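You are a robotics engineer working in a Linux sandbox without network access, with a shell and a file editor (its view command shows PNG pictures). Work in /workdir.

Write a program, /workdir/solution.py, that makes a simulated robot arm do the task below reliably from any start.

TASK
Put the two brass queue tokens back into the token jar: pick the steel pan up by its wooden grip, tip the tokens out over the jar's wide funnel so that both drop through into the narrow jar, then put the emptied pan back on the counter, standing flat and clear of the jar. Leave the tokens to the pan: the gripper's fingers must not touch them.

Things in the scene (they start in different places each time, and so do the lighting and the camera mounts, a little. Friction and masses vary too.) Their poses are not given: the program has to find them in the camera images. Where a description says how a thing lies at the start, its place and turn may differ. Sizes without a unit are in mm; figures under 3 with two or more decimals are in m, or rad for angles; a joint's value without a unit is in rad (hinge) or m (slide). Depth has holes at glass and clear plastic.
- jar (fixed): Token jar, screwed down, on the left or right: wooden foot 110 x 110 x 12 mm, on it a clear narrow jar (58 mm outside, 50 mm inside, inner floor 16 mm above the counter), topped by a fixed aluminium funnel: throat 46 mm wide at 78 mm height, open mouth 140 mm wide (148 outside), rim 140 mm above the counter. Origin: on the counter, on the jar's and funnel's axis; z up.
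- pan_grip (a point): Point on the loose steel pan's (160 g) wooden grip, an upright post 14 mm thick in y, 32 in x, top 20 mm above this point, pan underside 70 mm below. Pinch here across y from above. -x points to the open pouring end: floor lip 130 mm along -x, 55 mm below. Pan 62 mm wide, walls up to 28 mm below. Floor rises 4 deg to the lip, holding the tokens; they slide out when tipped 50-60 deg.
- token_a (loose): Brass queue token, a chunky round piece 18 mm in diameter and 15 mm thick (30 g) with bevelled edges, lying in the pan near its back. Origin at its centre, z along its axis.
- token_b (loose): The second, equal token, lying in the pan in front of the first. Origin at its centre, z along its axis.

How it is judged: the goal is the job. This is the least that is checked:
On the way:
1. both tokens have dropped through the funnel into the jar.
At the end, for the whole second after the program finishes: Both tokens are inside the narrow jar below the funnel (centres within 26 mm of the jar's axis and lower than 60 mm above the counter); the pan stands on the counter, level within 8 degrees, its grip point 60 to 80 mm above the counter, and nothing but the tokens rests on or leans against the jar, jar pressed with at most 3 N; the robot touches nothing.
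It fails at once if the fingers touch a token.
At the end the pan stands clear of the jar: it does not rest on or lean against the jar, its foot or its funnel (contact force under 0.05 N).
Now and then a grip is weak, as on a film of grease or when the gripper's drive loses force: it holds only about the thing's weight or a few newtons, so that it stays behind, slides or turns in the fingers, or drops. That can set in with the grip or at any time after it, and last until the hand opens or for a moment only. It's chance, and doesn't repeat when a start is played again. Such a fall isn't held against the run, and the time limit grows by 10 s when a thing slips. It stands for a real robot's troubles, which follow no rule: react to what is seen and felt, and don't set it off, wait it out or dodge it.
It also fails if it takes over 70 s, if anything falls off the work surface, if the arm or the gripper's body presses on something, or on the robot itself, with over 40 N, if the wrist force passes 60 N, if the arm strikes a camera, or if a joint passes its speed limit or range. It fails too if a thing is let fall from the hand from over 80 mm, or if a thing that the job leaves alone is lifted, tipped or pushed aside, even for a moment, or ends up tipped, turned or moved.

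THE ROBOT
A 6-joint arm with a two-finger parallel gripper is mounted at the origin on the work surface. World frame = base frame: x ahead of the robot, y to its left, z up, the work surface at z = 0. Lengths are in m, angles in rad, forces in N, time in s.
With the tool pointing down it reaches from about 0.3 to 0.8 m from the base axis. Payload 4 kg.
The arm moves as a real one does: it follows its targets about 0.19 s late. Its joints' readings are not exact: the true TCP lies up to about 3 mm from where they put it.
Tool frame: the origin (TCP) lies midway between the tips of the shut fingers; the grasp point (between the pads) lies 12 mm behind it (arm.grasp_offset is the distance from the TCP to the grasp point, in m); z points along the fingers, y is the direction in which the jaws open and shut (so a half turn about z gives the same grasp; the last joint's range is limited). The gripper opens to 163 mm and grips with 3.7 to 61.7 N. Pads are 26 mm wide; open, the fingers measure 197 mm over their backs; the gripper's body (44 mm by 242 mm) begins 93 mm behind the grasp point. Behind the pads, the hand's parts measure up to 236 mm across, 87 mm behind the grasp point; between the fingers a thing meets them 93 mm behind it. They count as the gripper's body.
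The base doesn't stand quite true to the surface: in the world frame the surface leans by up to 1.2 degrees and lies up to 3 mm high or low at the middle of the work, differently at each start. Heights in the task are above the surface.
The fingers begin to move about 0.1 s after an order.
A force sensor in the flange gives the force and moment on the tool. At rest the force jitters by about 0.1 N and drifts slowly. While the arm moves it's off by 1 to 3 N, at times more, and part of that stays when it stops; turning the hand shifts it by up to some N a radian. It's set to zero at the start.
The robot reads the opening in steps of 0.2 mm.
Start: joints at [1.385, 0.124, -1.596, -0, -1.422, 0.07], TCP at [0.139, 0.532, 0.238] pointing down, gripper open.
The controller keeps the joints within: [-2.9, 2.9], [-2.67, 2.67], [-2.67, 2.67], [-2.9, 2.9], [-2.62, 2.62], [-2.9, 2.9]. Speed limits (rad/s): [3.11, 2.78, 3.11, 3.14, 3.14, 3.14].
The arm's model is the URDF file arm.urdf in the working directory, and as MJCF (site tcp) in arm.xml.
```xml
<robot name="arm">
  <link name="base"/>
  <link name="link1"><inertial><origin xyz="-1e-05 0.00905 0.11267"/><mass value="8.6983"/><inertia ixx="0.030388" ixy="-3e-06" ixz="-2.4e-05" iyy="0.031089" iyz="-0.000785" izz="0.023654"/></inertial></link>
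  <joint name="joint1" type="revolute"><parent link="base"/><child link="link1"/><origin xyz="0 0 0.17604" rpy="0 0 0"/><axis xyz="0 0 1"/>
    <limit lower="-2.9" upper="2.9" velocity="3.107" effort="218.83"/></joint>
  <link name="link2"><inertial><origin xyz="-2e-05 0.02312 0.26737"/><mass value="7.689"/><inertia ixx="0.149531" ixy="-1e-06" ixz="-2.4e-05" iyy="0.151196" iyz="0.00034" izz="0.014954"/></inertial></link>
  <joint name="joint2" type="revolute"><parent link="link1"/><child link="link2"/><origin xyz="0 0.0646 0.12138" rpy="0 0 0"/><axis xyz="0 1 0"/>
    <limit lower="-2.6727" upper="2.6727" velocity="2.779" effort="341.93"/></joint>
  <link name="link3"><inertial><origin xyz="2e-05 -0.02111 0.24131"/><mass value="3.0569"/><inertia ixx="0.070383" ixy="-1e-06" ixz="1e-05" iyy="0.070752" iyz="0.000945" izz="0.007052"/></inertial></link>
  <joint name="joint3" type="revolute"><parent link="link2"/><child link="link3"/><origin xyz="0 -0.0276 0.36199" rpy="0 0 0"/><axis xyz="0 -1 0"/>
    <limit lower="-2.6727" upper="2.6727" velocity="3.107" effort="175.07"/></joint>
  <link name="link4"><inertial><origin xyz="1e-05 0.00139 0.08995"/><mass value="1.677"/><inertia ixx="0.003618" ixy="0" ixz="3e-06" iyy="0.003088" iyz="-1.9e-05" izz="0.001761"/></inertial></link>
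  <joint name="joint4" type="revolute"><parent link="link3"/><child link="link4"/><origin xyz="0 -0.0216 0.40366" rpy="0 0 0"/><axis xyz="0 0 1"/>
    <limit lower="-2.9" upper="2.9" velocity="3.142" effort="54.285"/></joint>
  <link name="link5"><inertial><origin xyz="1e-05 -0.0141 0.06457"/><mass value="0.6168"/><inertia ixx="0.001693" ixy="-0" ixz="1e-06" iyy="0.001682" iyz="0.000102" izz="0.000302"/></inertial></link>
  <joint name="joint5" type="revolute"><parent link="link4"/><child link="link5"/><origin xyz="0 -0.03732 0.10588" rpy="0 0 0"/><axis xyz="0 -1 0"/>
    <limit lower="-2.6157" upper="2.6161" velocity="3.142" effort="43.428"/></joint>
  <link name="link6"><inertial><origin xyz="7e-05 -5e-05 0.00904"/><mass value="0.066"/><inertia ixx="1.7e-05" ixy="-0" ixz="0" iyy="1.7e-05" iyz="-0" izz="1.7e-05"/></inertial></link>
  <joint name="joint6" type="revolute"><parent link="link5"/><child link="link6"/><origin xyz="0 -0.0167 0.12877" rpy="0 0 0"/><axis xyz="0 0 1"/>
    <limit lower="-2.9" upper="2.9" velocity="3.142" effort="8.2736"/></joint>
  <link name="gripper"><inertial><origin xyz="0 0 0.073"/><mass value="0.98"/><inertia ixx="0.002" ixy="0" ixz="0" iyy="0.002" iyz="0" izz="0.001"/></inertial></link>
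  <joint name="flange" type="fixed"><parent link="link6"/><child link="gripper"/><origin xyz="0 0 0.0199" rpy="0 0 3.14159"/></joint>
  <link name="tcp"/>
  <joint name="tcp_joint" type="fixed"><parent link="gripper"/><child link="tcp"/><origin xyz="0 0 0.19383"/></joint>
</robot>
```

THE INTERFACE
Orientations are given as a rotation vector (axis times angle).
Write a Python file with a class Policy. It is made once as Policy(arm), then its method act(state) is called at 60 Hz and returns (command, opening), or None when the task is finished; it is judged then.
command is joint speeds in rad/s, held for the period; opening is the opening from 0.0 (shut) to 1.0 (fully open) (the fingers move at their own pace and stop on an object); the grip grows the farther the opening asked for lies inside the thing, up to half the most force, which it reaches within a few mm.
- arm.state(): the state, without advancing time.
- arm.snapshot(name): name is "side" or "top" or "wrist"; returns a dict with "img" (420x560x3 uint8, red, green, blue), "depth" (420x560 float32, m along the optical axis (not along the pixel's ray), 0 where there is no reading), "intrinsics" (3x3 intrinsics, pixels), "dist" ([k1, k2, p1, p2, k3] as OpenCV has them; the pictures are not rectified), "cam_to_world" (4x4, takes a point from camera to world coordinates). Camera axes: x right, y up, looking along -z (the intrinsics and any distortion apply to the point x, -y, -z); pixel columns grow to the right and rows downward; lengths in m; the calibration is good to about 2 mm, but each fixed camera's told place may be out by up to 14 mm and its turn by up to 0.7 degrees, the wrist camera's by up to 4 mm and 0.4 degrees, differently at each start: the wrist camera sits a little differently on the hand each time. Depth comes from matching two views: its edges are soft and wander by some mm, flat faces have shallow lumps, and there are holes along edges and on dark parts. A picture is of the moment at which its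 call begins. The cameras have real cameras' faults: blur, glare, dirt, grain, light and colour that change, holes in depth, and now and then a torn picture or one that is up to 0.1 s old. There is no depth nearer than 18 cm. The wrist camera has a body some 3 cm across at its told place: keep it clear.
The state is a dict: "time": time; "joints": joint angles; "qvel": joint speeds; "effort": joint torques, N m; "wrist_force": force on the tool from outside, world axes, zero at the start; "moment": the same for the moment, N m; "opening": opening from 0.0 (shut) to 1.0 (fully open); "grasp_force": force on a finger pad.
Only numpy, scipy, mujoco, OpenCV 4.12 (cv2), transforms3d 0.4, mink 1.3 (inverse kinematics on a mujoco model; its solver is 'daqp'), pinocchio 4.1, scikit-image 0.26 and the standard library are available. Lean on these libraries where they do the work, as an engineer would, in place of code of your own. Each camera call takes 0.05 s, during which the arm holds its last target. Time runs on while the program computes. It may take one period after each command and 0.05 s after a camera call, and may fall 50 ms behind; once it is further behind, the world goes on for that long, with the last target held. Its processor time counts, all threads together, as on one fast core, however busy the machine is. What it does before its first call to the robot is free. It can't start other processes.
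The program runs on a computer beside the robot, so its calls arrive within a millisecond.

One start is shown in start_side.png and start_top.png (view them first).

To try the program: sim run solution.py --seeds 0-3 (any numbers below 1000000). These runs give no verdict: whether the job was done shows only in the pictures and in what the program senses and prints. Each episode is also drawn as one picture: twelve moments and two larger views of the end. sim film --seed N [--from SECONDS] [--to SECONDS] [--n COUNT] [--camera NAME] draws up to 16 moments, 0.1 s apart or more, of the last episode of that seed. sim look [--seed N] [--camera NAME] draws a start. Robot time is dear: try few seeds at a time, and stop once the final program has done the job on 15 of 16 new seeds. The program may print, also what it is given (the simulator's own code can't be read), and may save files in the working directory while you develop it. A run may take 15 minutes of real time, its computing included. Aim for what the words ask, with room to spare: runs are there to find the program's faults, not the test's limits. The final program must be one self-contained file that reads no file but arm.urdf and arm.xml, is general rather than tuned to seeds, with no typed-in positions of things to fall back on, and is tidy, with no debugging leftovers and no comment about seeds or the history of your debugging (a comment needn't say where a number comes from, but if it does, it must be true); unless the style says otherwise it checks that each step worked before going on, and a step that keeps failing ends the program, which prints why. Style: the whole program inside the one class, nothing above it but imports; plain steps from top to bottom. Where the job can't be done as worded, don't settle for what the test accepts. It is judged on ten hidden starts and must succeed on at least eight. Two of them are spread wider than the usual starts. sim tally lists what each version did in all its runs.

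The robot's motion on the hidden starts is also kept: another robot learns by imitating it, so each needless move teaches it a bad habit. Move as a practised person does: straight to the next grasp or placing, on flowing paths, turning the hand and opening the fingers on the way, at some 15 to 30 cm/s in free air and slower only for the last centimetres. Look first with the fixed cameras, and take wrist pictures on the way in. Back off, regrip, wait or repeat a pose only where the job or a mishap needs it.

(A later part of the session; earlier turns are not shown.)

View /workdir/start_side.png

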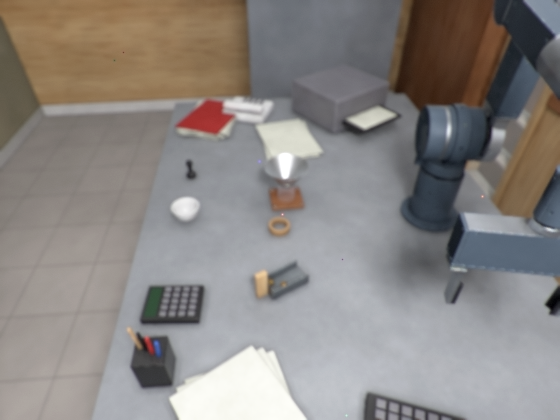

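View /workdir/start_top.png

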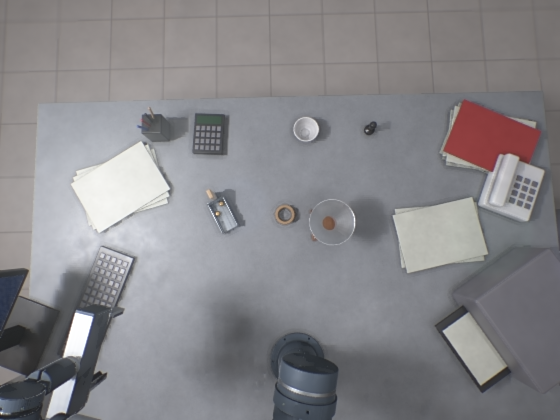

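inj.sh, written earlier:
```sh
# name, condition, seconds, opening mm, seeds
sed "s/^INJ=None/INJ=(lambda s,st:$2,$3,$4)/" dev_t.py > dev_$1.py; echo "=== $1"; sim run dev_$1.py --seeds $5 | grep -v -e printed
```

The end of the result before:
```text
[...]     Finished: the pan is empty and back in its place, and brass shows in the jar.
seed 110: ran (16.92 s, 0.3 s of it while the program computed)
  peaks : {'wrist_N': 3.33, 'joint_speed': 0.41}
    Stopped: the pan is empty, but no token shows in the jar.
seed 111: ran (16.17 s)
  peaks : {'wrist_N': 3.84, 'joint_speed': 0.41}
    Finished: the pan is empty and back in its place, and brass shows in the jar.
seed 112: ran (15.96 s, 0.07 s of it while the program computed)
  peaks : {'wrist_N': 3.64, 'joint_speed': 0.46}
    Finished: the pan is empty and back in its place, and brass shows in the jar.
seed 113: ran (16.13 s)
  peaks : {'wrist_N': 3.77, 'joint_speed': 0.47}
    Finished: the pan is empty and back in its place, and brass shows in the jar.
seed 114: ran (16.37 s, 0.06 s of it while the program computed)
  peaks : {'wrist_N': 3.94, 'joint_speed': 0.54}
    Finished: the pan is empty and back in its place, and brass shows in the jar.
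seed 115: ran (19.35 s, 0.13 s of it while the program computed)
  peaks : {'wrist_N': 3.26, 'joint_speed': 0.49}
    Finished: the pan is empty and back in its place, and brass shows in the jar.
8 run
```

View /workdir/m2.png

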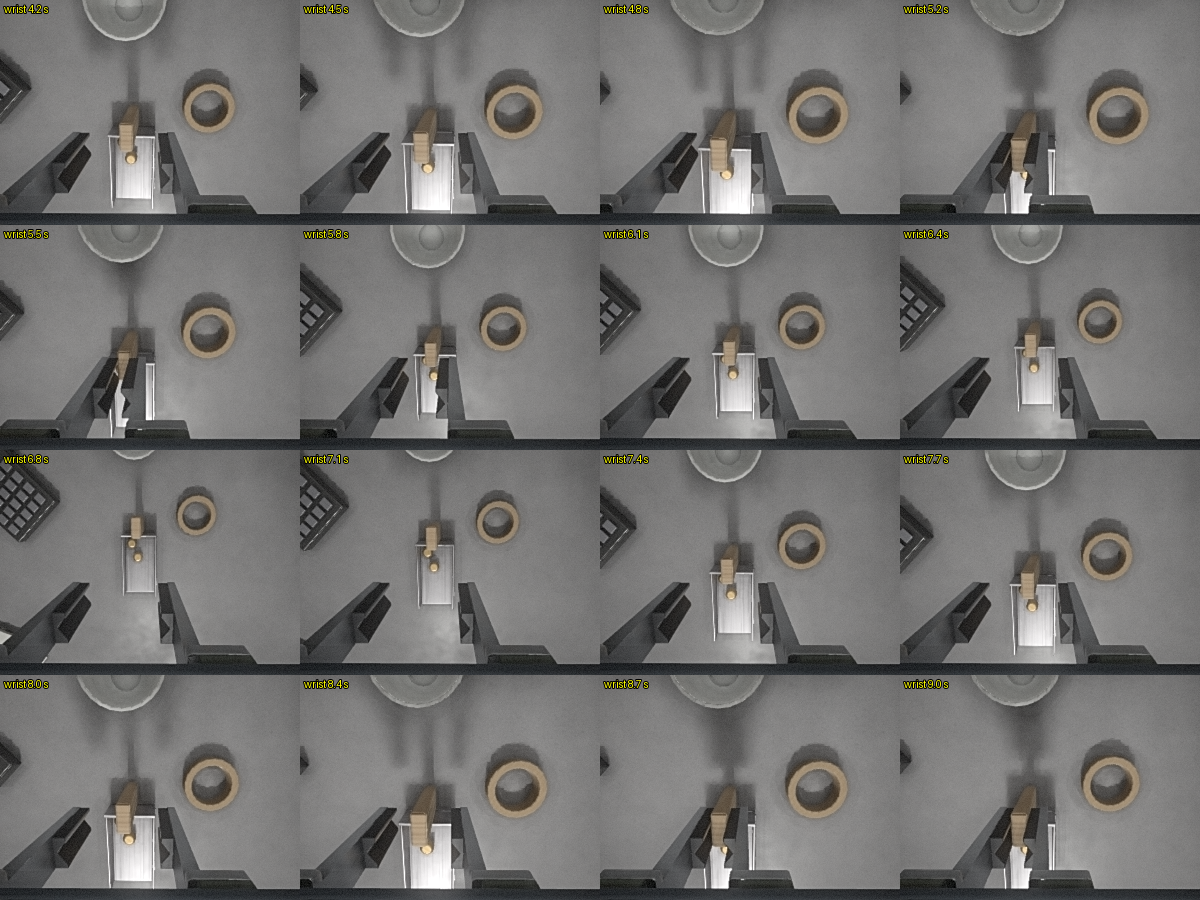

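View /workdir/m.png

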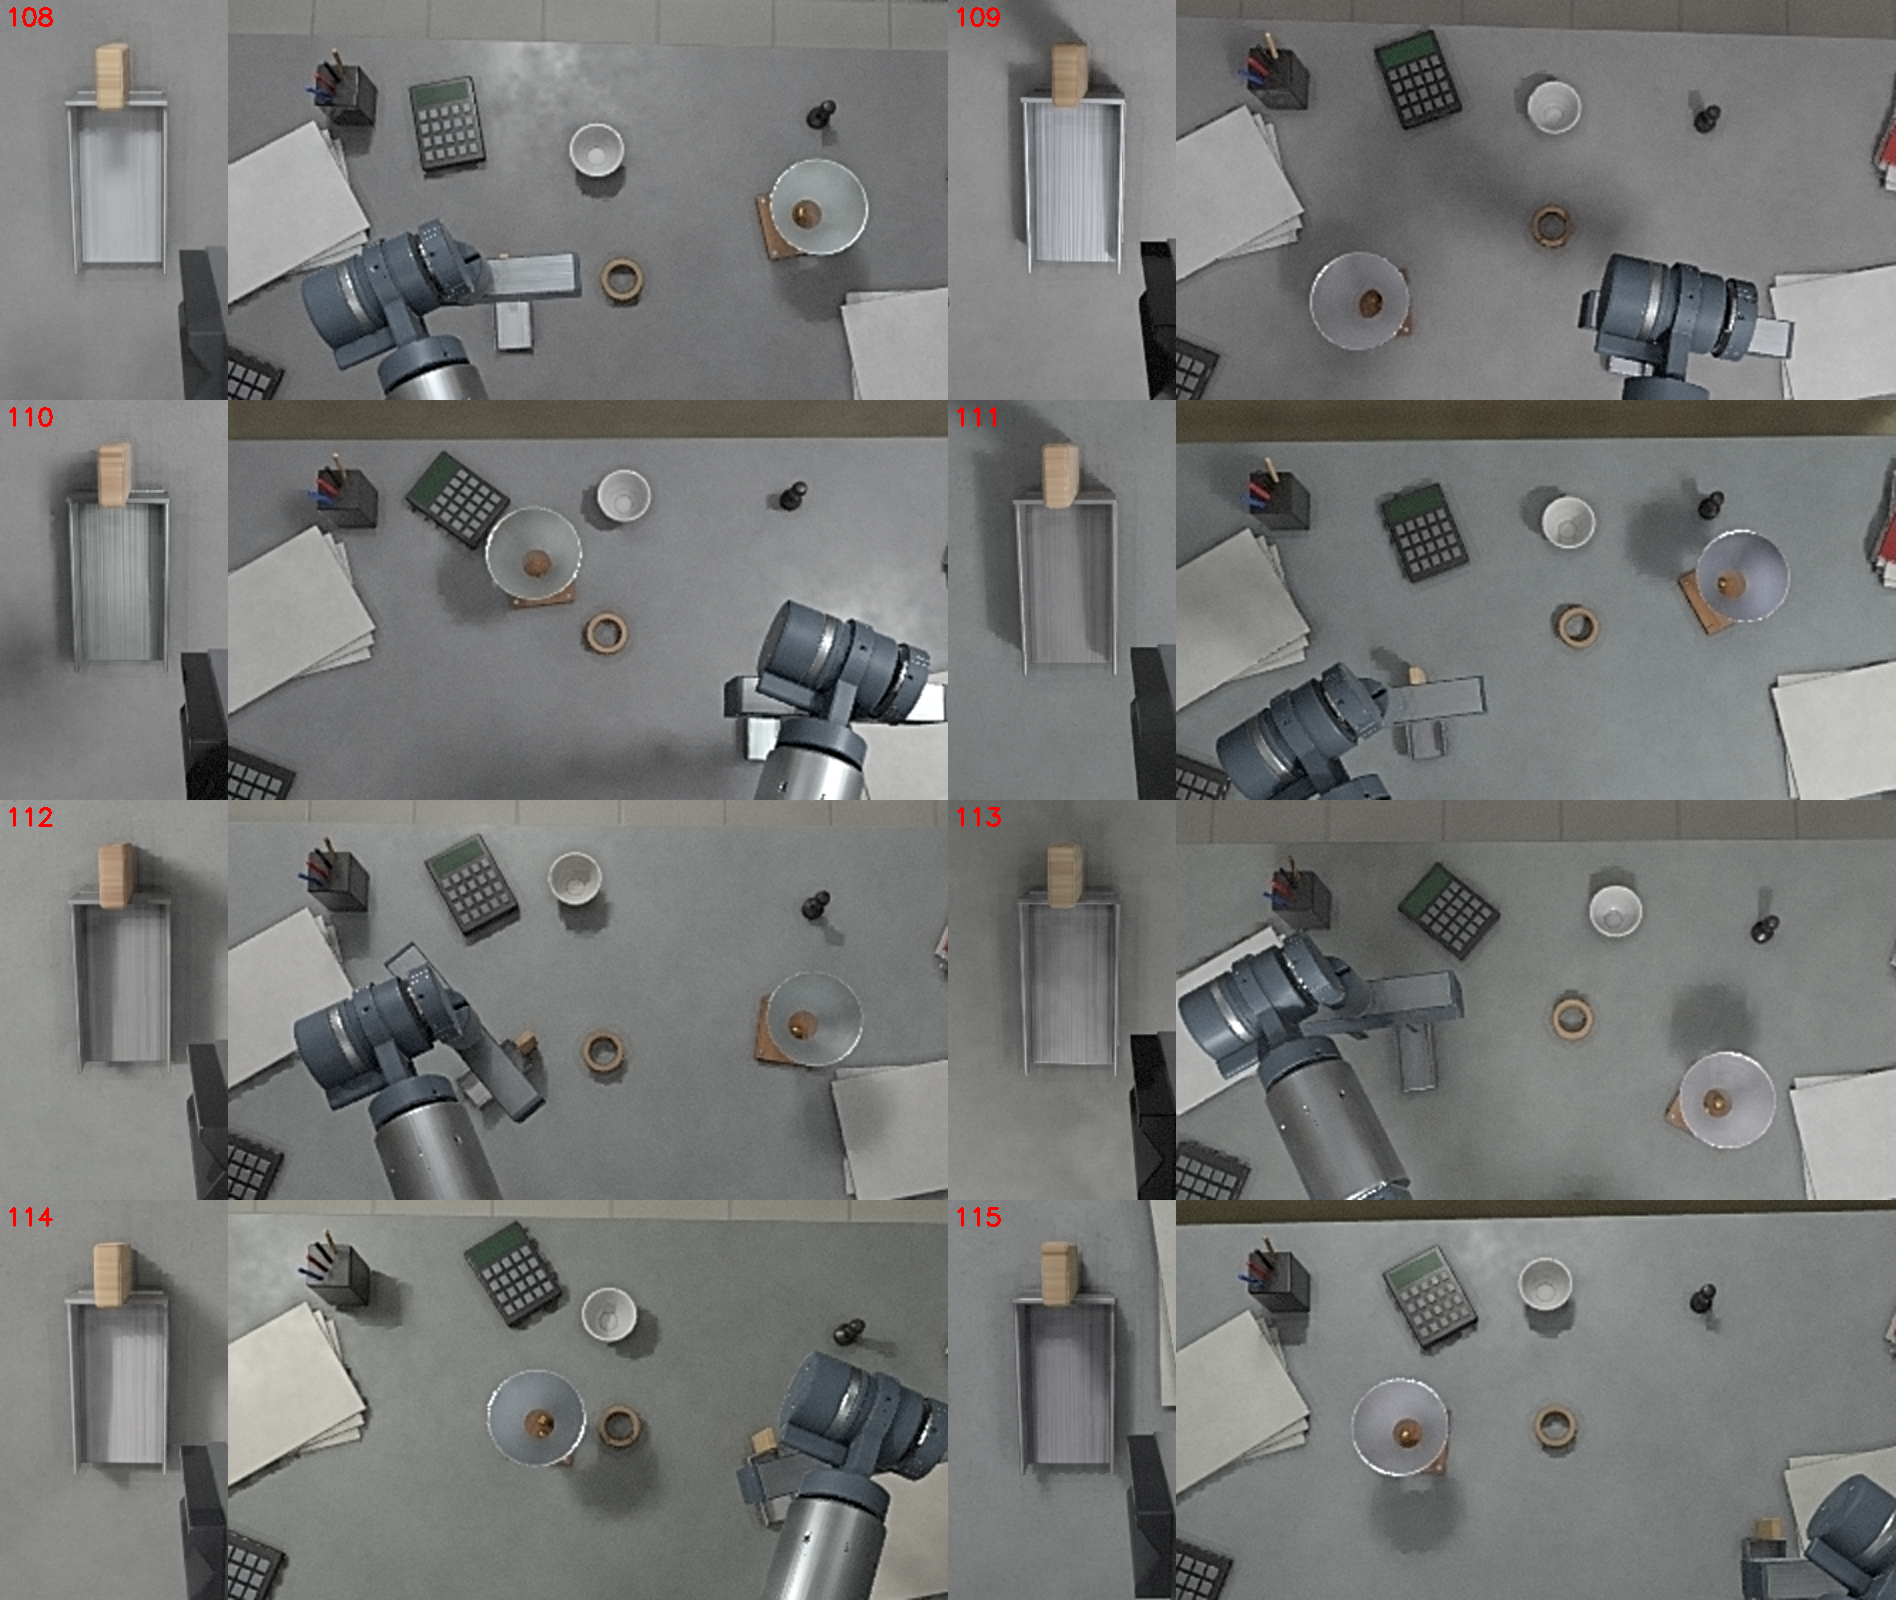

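```bash
cd /workdir; cat > jarview.py <<'E'
import subprocess,re,cv2,numpy as np
txt=open('f1').read()+open('f2').read();rows=[]
for sd,T in re.findall(r'seed (\d+): ran \(([\d.]+)',txt):
    T=float(T);o=subprocess.run(f'sim film --seed {sd} --from {T-5.6:.1f} --to {T-4.7:.1f} --n 4 --camera wrist',shell=True,capture_output=True,text=True).stdout
    im=cv2.imread(o.split()[-1]);cv2.imwrite(f'jv{sd}.png',im);print(sd,im.shape)
E
python jarview.py | head -2; sim film --seed 110 --from 10.4 --to 13.0 --n 16 --camera wrist;  cp $(ls -t pics/part* | head -1) m2.png
```

View /workdir/m2.png

View /workdir/jv110.png

```text
100 (900, 1200, 3)
101 (900, 1200, 3)
picture: /workdir/pics/part_22_110.png
```

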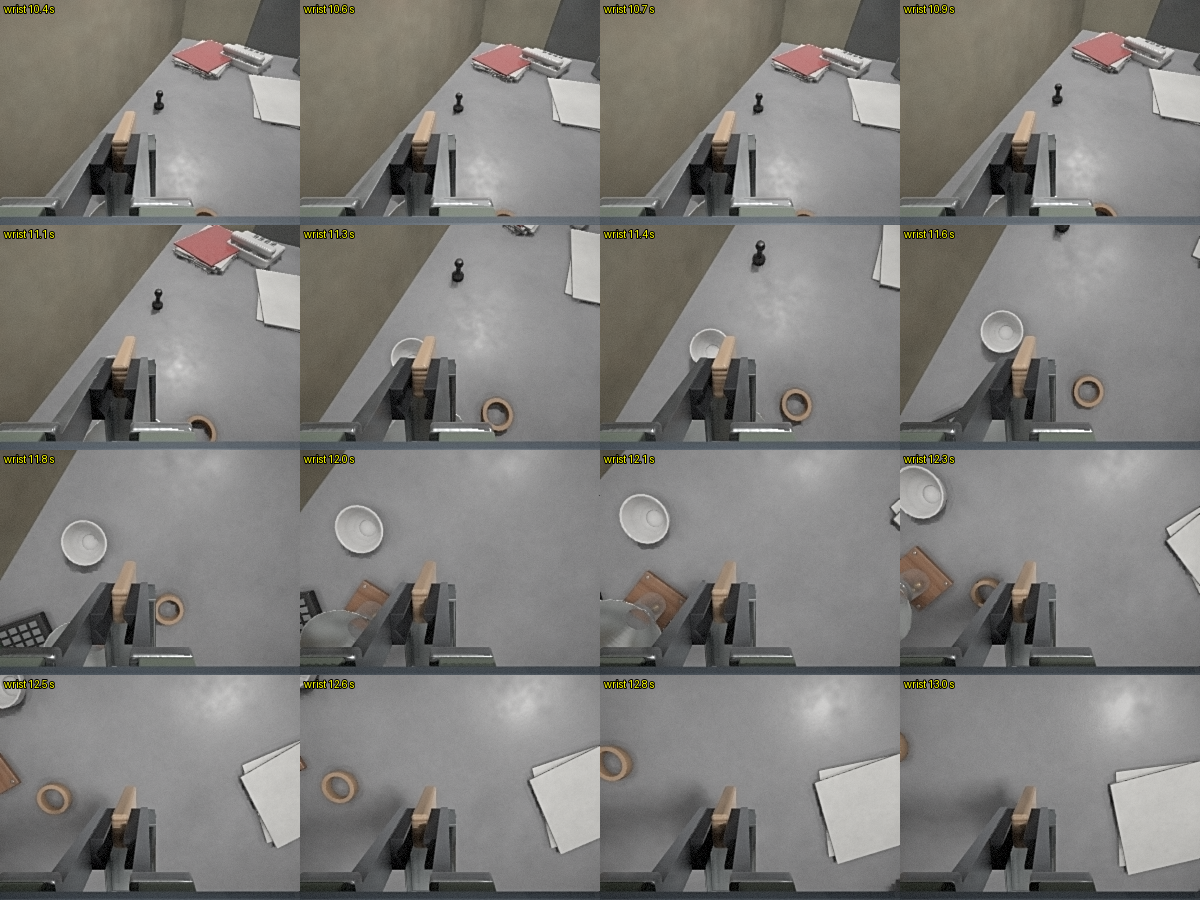

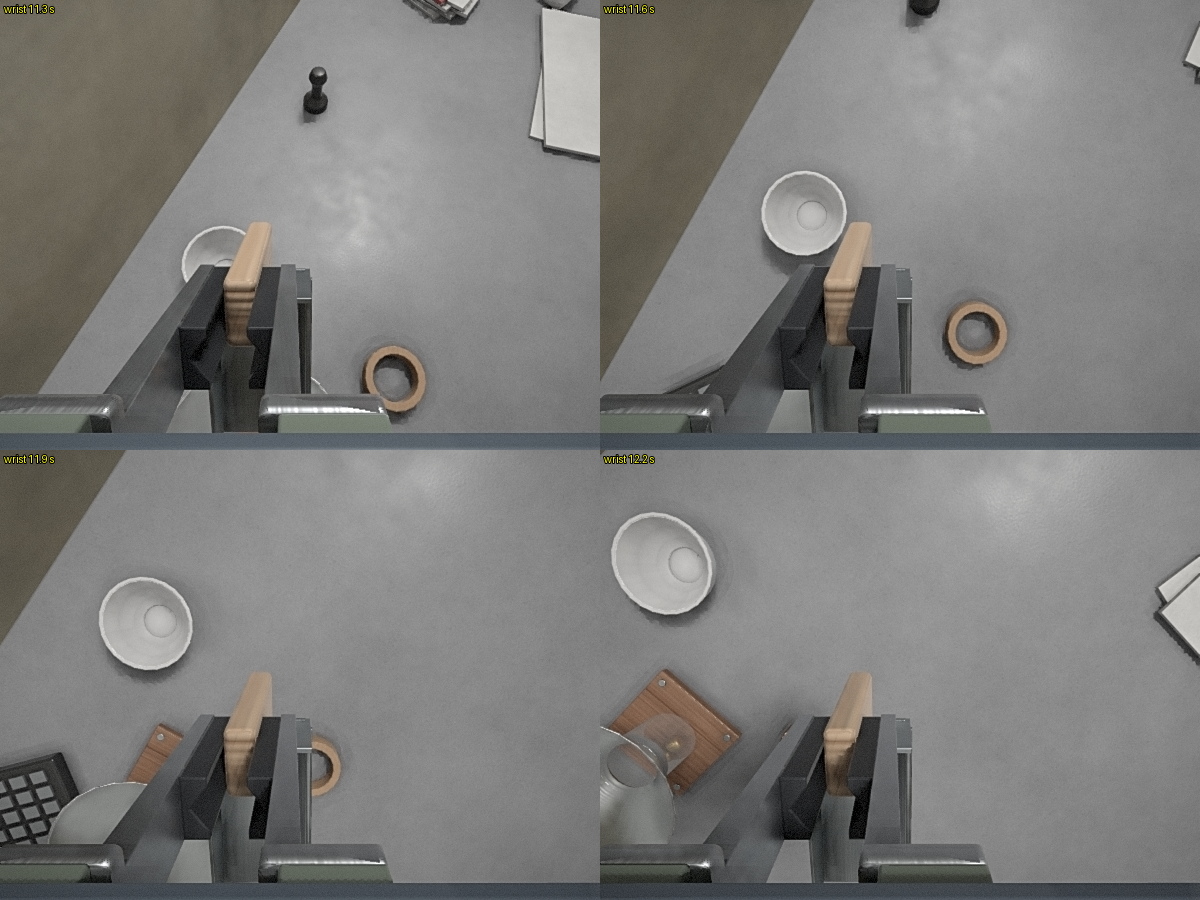

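```bash
cd /workdir; cat > jarview.py <<'E'
import subprocess,re,cv2,numpy as np
txt=open('f1').read()+open('f2').read();rows=[]
for sd,T in re.findall(r'seed (\d+): ran \(([\d.]+)',txt):
    T=float(T);fr=[]
    for t in (T-5.5,T-5.1,T-4.7):
        o=subprocess.run(f'sim film --seed {sd} --from {t:.1f} --to {t+.3:.1f} --n 4 --camera wrist',shell=True,capture_output=True,text=True).stdout
        im=cv2.imread(o.split()[-1]);fr+=[im[y:y+450,x:x+600] for y in(0,450) for x in(0,600)]
    c=[]
    for f in fr:
        h=cv2.cvtColor(f,cv2.COLOR_BGR2HSV);m=((h[...,0]>4)&(h[...,0]<14)&(h[...,1]>90)).astype(np.uint8);m[200:370,215:280]=0
        m=cv2.morphologyEx(m,cv2.MORPH_OPEN,np.ones((5,5)))
        n,l,st,ce=cv2.connectedComponentsWithStats(cv2.dilate(m,np.ones((15,15))))
        if n>1:
            k=1+st[1:,4].argmax();x,y=ce[k].astype(int);g=cv2.copyMakeBorder(f,80,80,80,80,0)
            c.append((st[k,4],g[y+20:y+160,x+10:x+150]))
    c.sort(key=lambda a:-a[0]);x=np.hstack([cv2.resize(a[1],(240,240),interpolation=cv2.INTER_CUBIC) for a in (c+c+c)[:4:2]]);cv2.putText(x,sd,(3,20),0,.7,(0,0,255),2);rows.append(x)
cv2.imwrite('m.png',np.vstack([np.hstack(rows[i:i+4]) for i in range(0,16,4)]))
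E
python jarview.py
```

View /workdir/m.png

```text
Traceback (most recent call last):
  File "/workdir/jarview.py", line 16, in <module>
    c.sort(key=lambda a:-a[0]);x=np.hstack([cv2.resize(a[1],(240,240),interpolation=cv2.INTER_CUBIC) for a in (c+c+c)[:4:2]]);cv2.putText(x,sd,(3,20),0,.7,(0,0,255),2);rows.append(x)
                                 ~~~~~~~~~^^^^^^^^^^^^^^^^^^^^^^^^^^^^^^^^^^^^^^^^^^^^^^^^^^^^^^^^^^^^^^^^^^^^^^^^^^^^^^^^^^^
ValueError: need at least one array to concatenate
```

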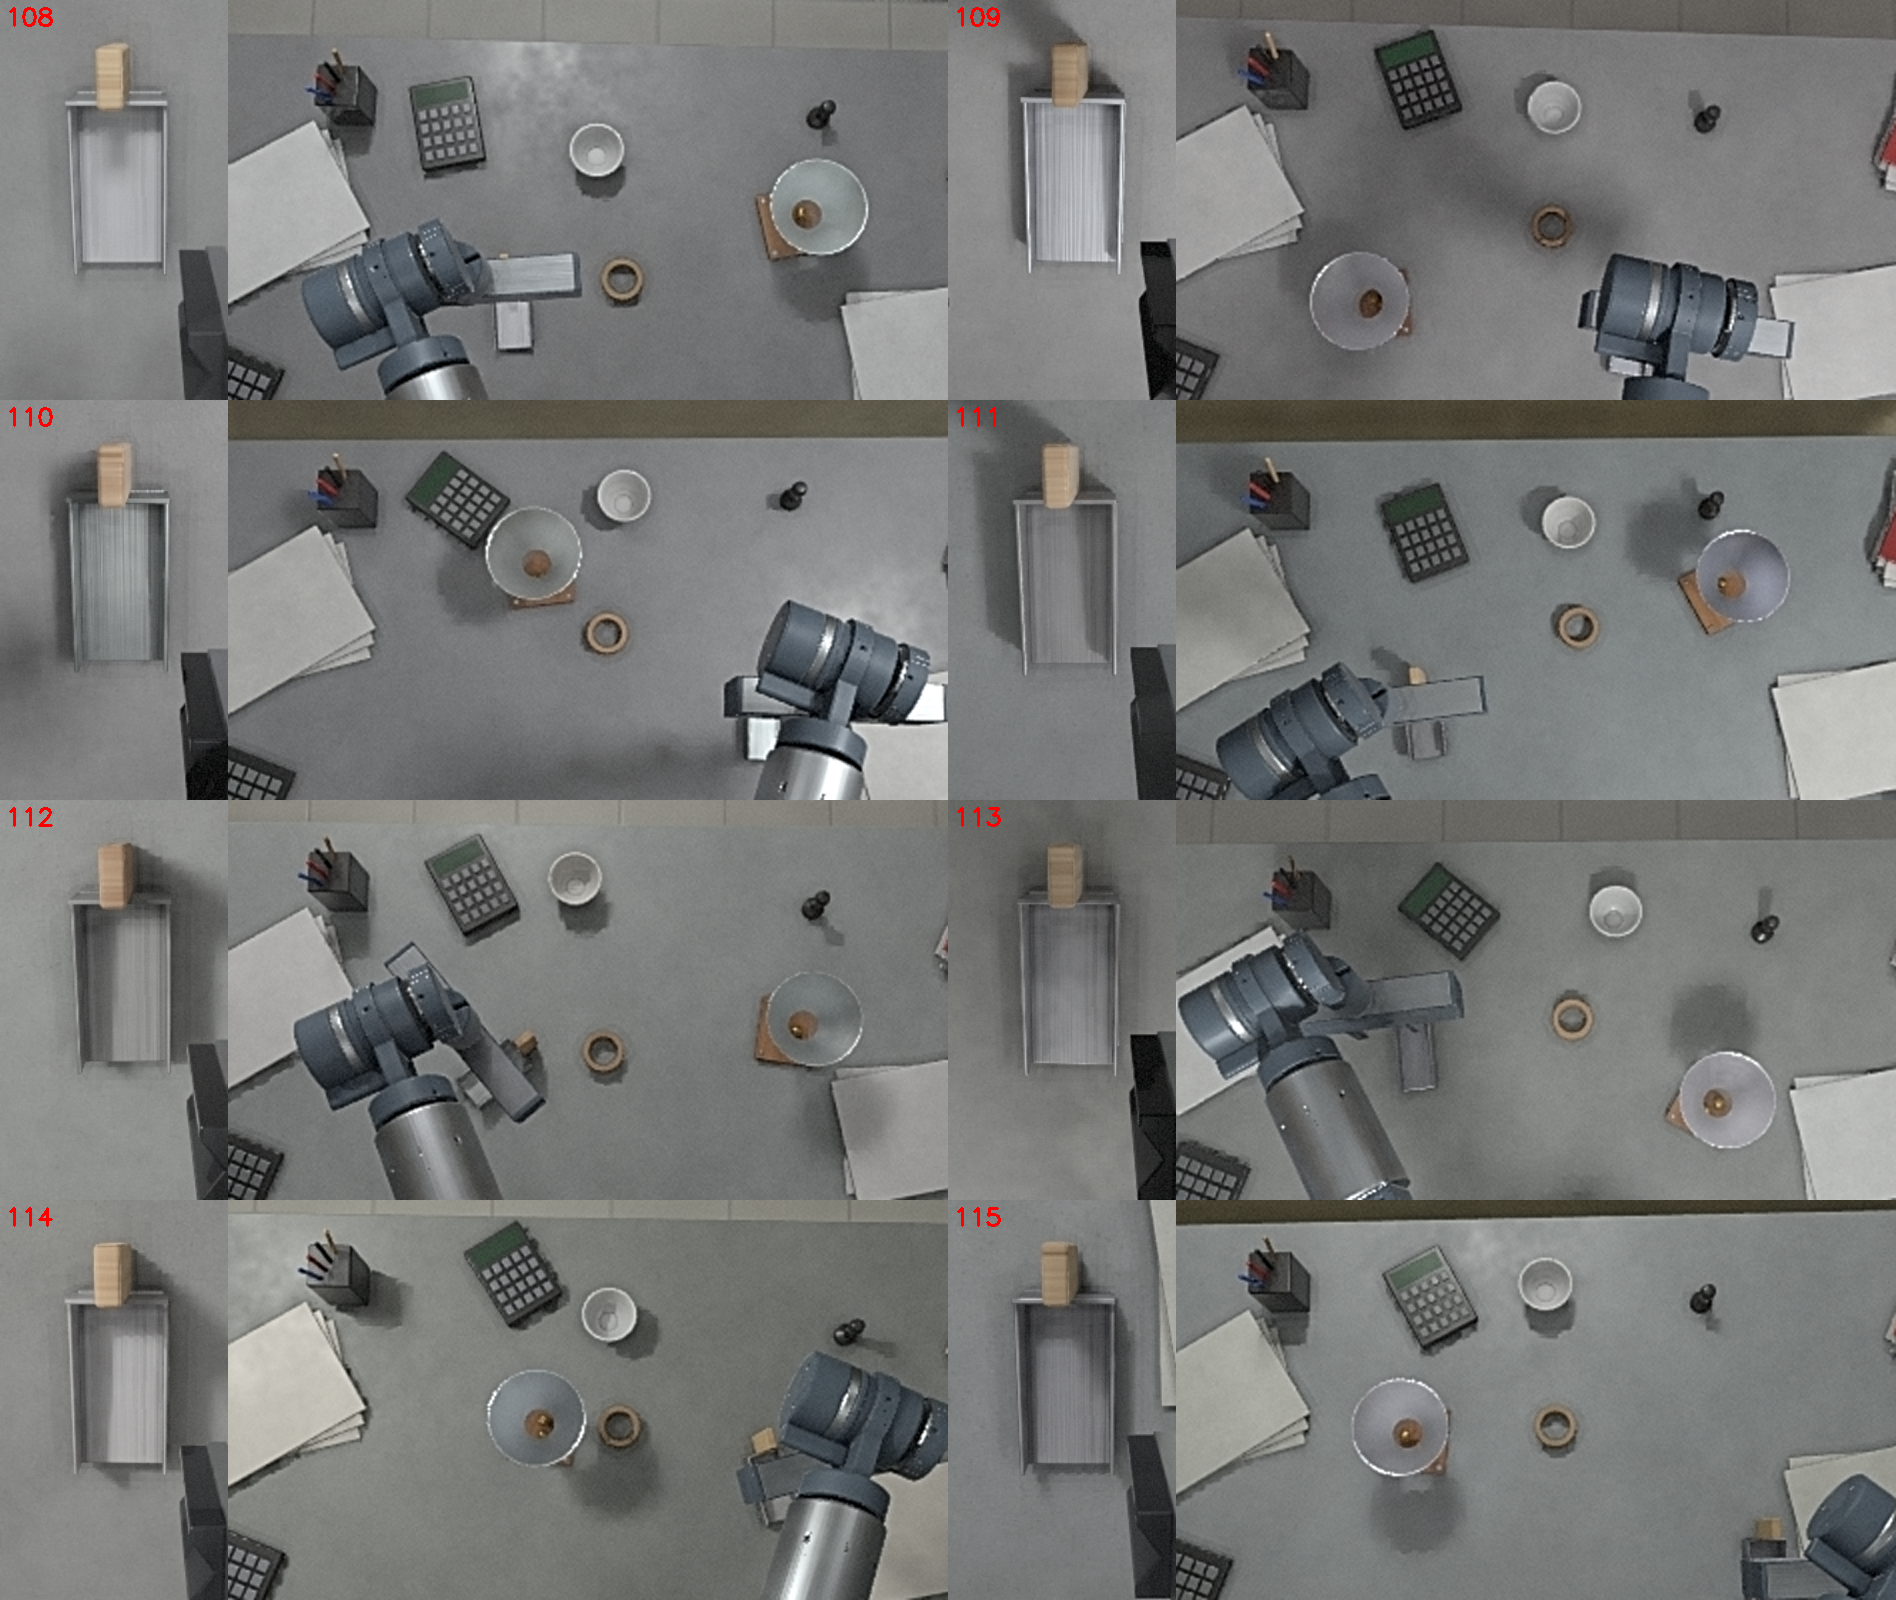

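```bash
cd /workdir; sed -i 's/for t in (T-5.5,T-5.1,T-4.7)/for t in (T-6.3,T-5.9,T-5.5,T-5.1,T-4.7)/; s/    c.sort/    c=c or [(0,fr[0])];c.sort/; s/h\[...,1\]>90/h[...,1]>75/' jarview.py; python jarview.py
```

View /workdir/m.png

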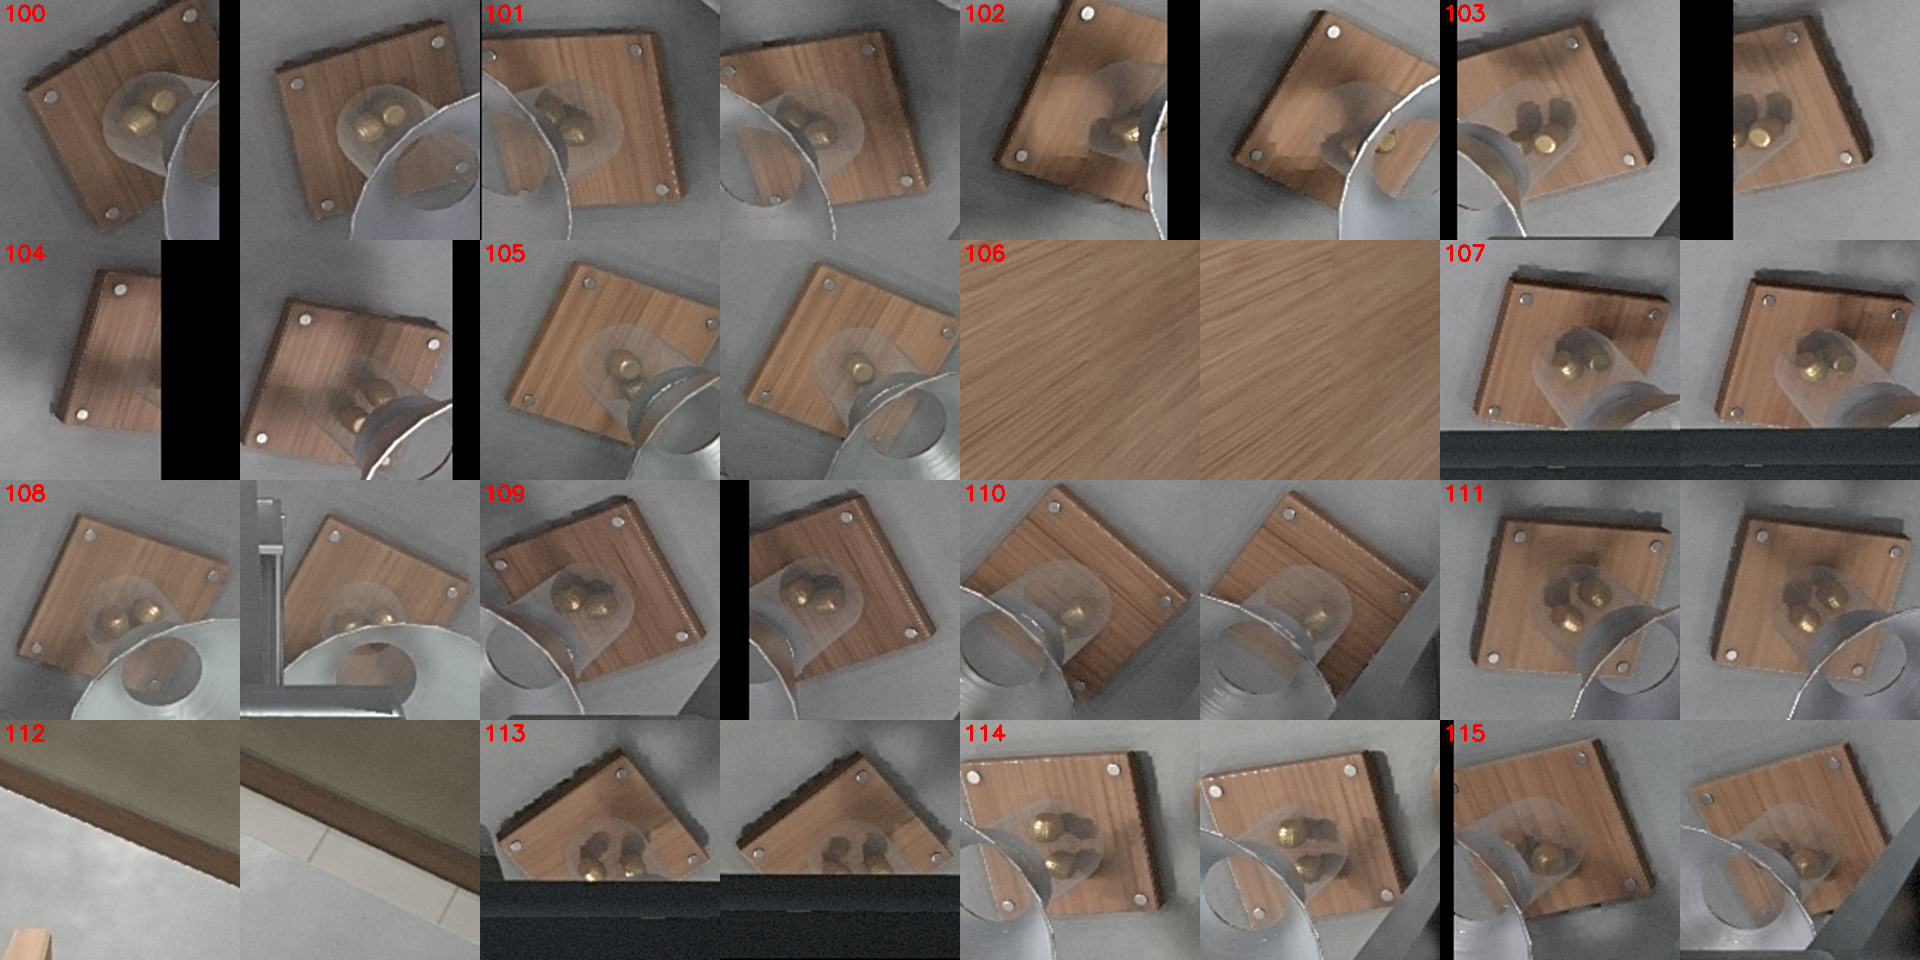

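```bash
cd /workdir; python - <<'E'
import subprocess,cv2,numpy as np
rows=[]
for sd,T in ((102,15.94),(106,16.22),(110,16.92),(112,15.96),(115,19.35)):
    t={102:T-5.25,106:T-4.75,110:12.1,112:T-5.1,115:T-5.9}[sd]
    o=subprocess.run(f'sim film --seed {sd} --from {t:.2f} --to {t+.3:.2f} --n 4 --camera wrist',shell=True,capture_output=True,text=True).stdout
    im=cv2.imread(o.split()[-1]);x0=330 if sd in(102,112) else 0
    r=np.hstack([cv2.resize(im[y+200:y+440,x+x0:x+x0+270],None,fx=1.8,fy=1.8,interpolation=cv2.INTER_CUBIC) for y in(0,450) for x in(0,600)]);cv2.putText(r,str(sd),(3,20),0,.7,(0,0,255),2);rows.append(r)
cv2.imwrite('m.png',np.vstack(rows))
E
sim tally solution.py
```

View /workdir/m.png

```text
versions 1-6: 44 runs
version 7, dev_carry.py: 1 runs, on seeds 2; peak wrist force 4 N, highest fall 48 mm, largest shift of a thing to be left alone 0 mm
version 8, dev_pour.py: 1 runs, on seeds 3; peak wrist force 3 N, highest fall 44 mm, largest shift of a thing to be left alone 0 mm
version 9, dev_pour.py: 1 runs, on seeds 3; peak wrist force 3 N, highest fall 694 mm, largest shift of a thing to be left alone 0 mm
version 10, dev_behind.py: 2 runs, on seeds 10; peak wrist force 64 N, highest fall 53 mm, largest shift of a thing to be left alone 0 mm
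version 11, dev_pour.py: 1 runs, on seeds 3; peak wrist force 3 N, highest fall 170 mm, largest shift of a thing to be left alone 0 mm
version 12, dev_back.py: 1 runs, on seeds 2; peak wrist force 4 N, highest fall 100 mm, largest shift of a thing to be left alone 0 mm
version 13, dev_moment.py: 1 runs, on seeds 11; peak wrist force 4 N, highest fall 140 mm, largest shift of a thing to be left alone 0 mm
version 14, dev_mompour.py: 1 runs, on seeds 8; peak wrist force 22 N, highest fall 47 mm, largest shift of a thing to be left alone 0 mm
version 15, dev_carry.py: 1 runs, on seeds 4; peak wrist force 4 N, highest fall 115 mm, largest shift of a thing to be left alone 0 mm
version 16, dev_pour.py: 1 runs, on seeds 3; peak wrist force 4 N, highest fall 47 mm, largest shift of a thing to be left alone 0 mm
version 17, dev_moment.py: 1 runs, on seeds 5; peak wrist force 6 N, highest fall 47 mm, largest shift of a thing to be left alone 0 mm
version 18, solution.py as it stands: 16 runs, on seeds 100-115; peak wrist force 7 N, highest fall 60 mm, largest shift of a thing to be left alone 0 mm
```

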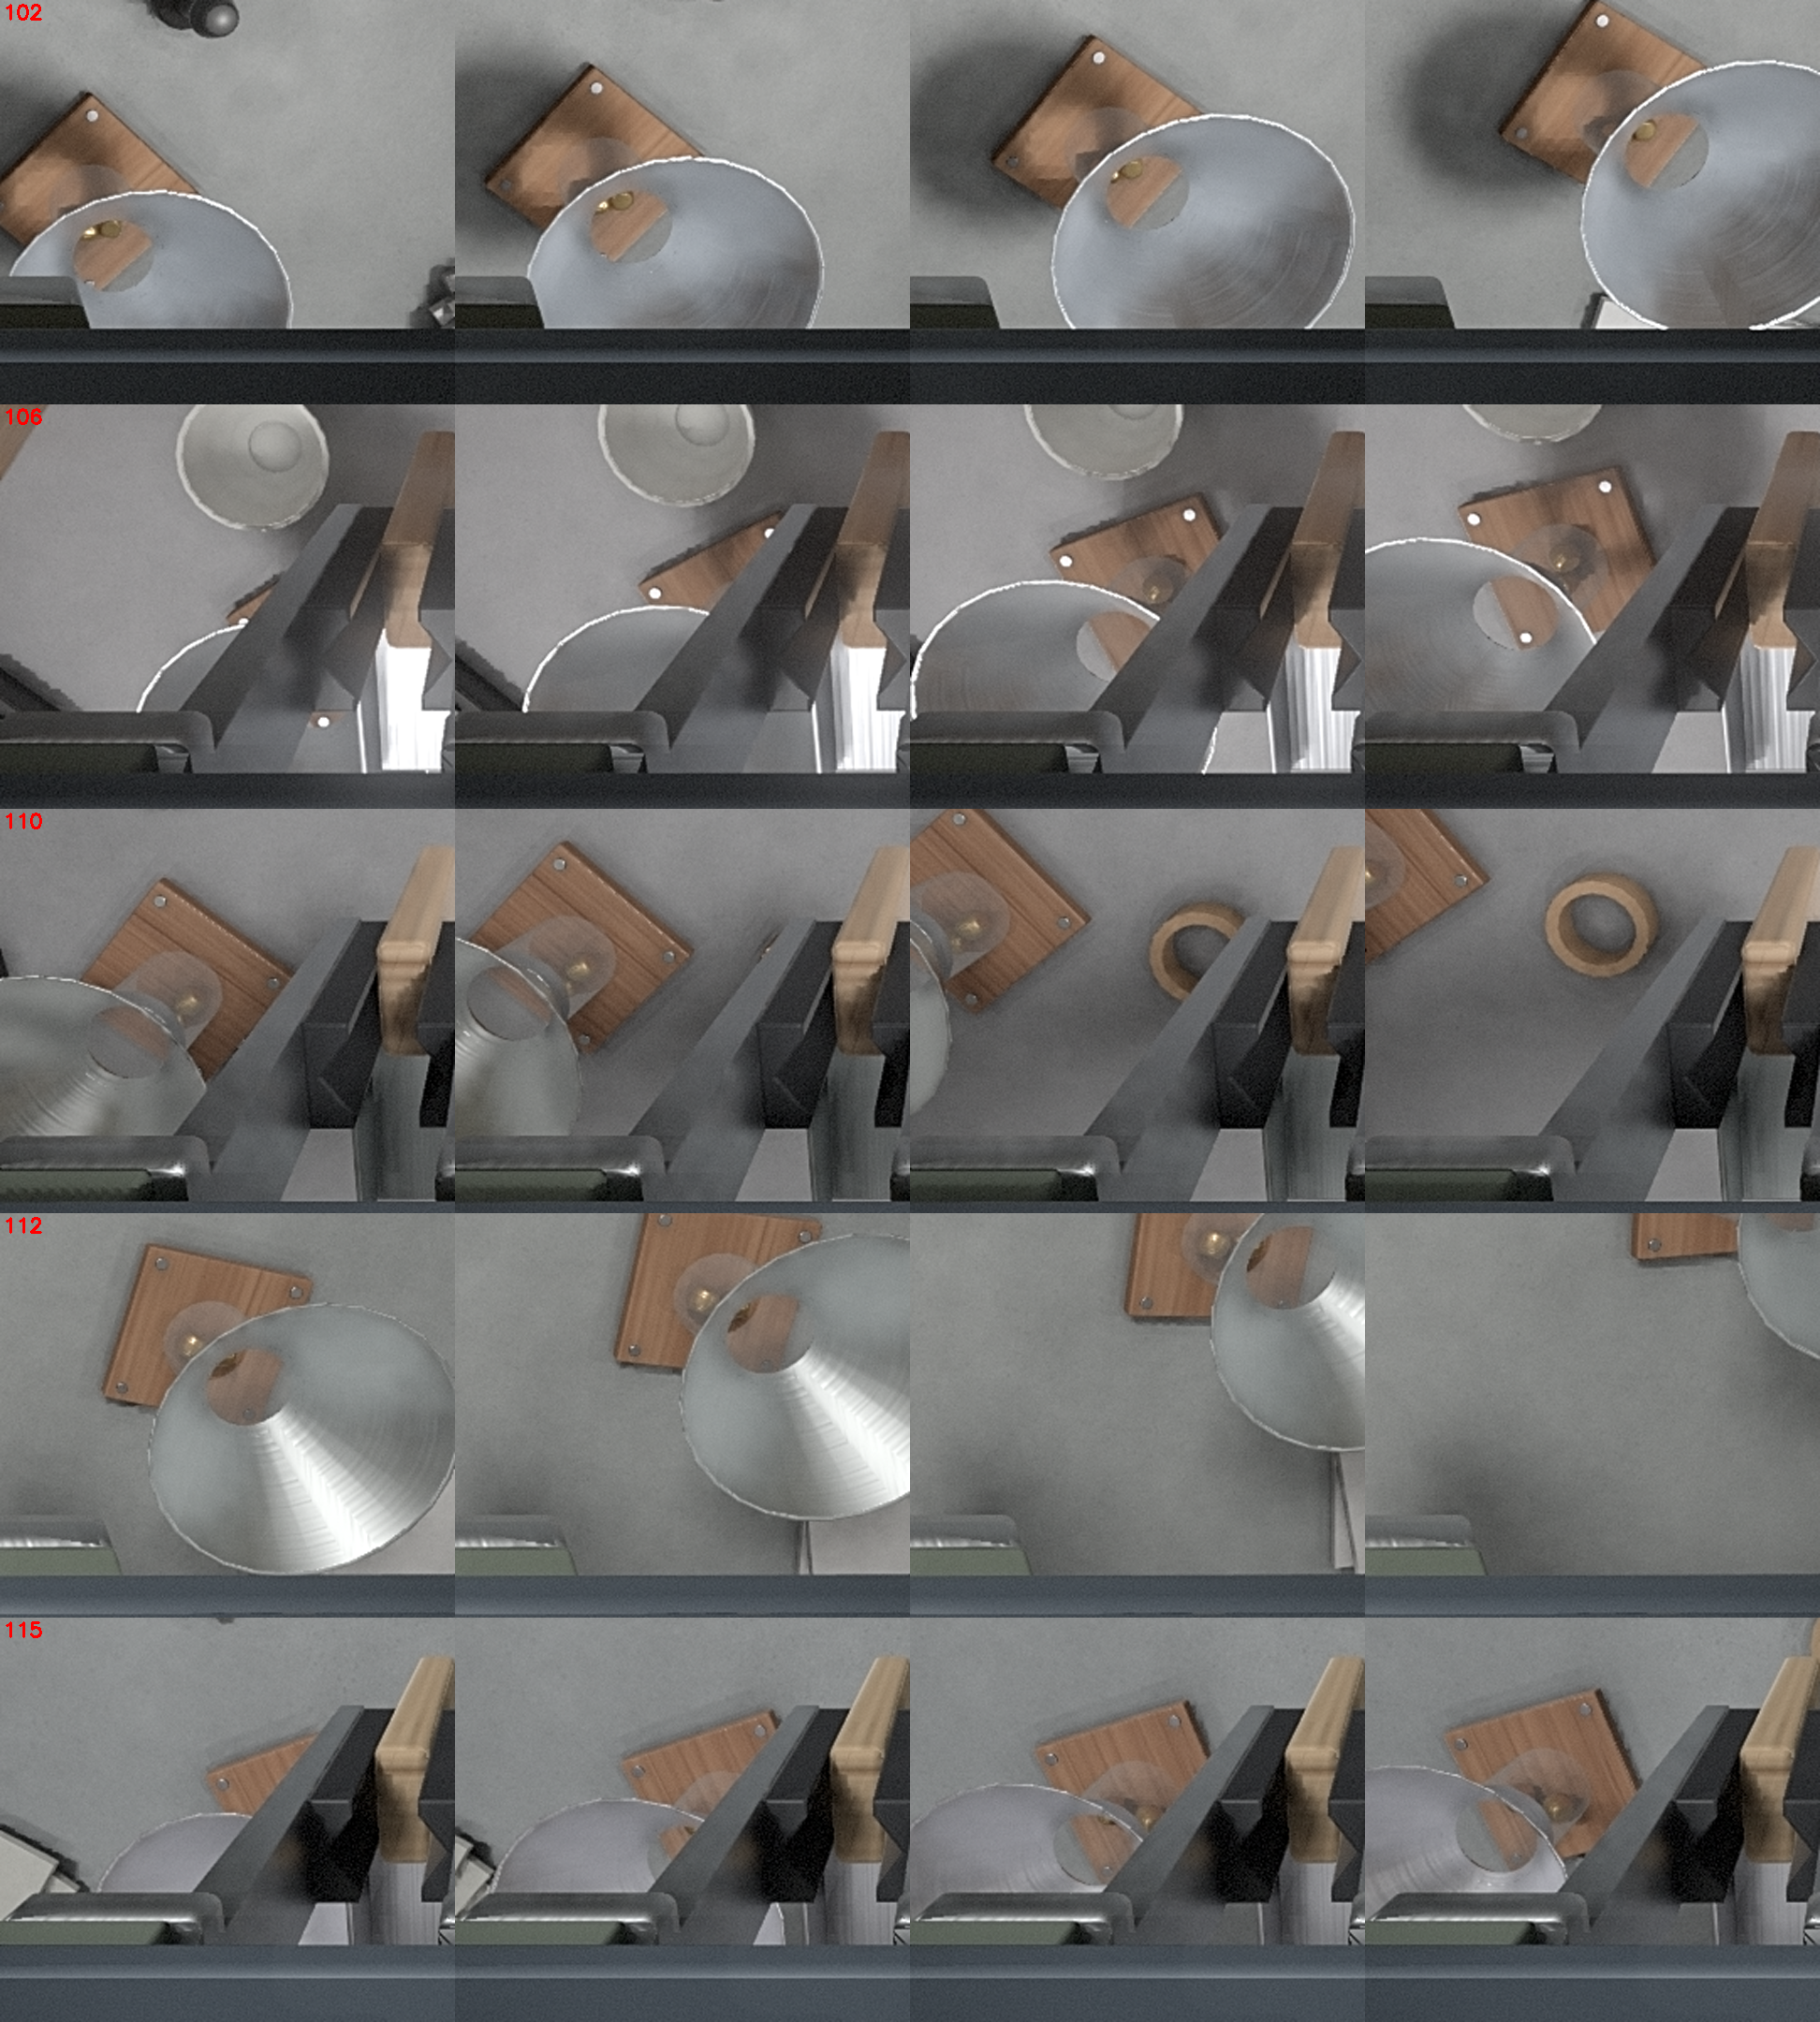

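```bash
cd /workdir; f=$(sim film --seed 106 --from 11.85 --to 12.15 --n 4 --camera wrist | awk '{print $2}'); python -c "
import cv2,numpy as np
im=cv2.imread('$f');cv2.imwrite('m.png',np.hstack([cv2.resize(im[y+140:y+380,x:x+220],None,fx=2.2,fy=2.2,interpolation=cv2.INTER_CUBIC) for y in(0,450) for x in(0,600)]))"; mkdir -p dev; mv cap.py coarse.py dev*.py ends.py fin.py inj.sh jarview.py percep.py plot.py proto*.py spd.py sweep.py t?.py v?.py viz.py o? f? sw? jv*.png map.txt data m2.png dev/; ls
```

View /workdir/m.png

```text
arm.urdf
arm.xml
dev
m.png
pics
solution.py
start_side.png
start_top.png
```

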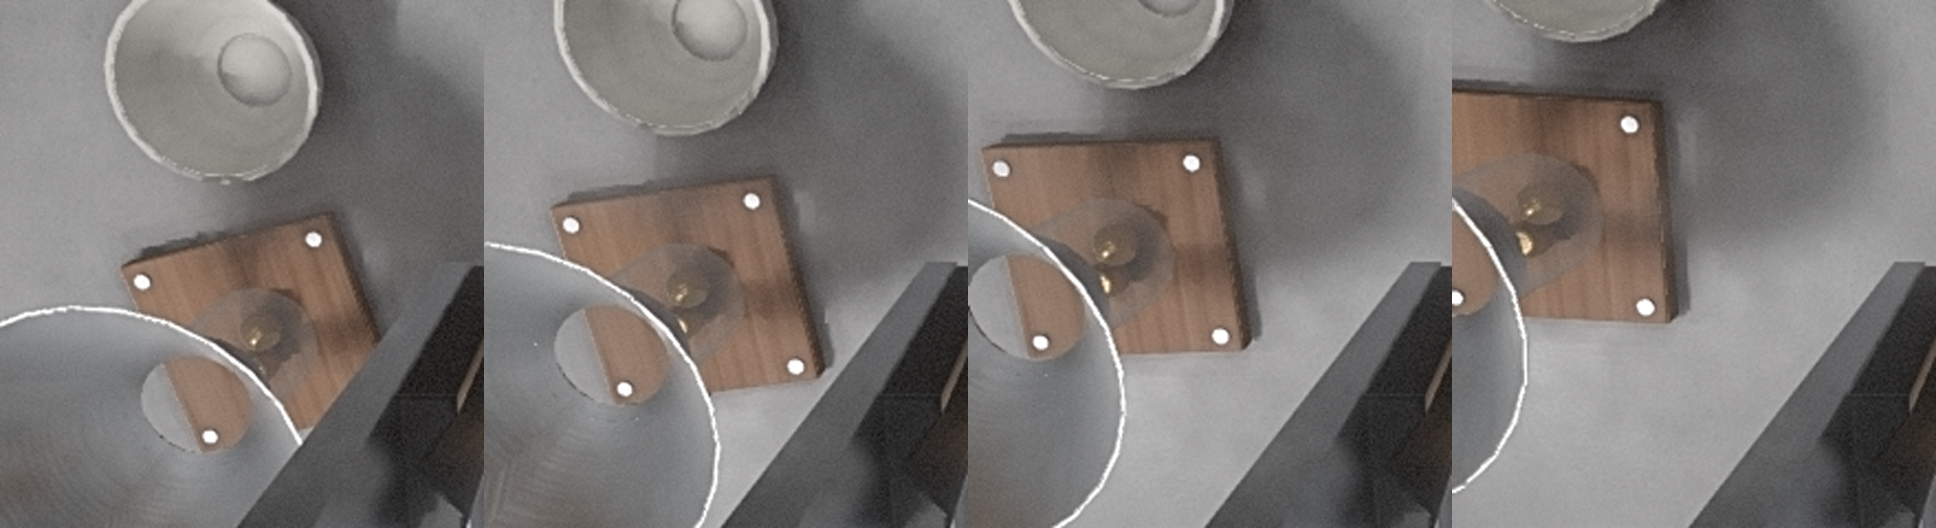

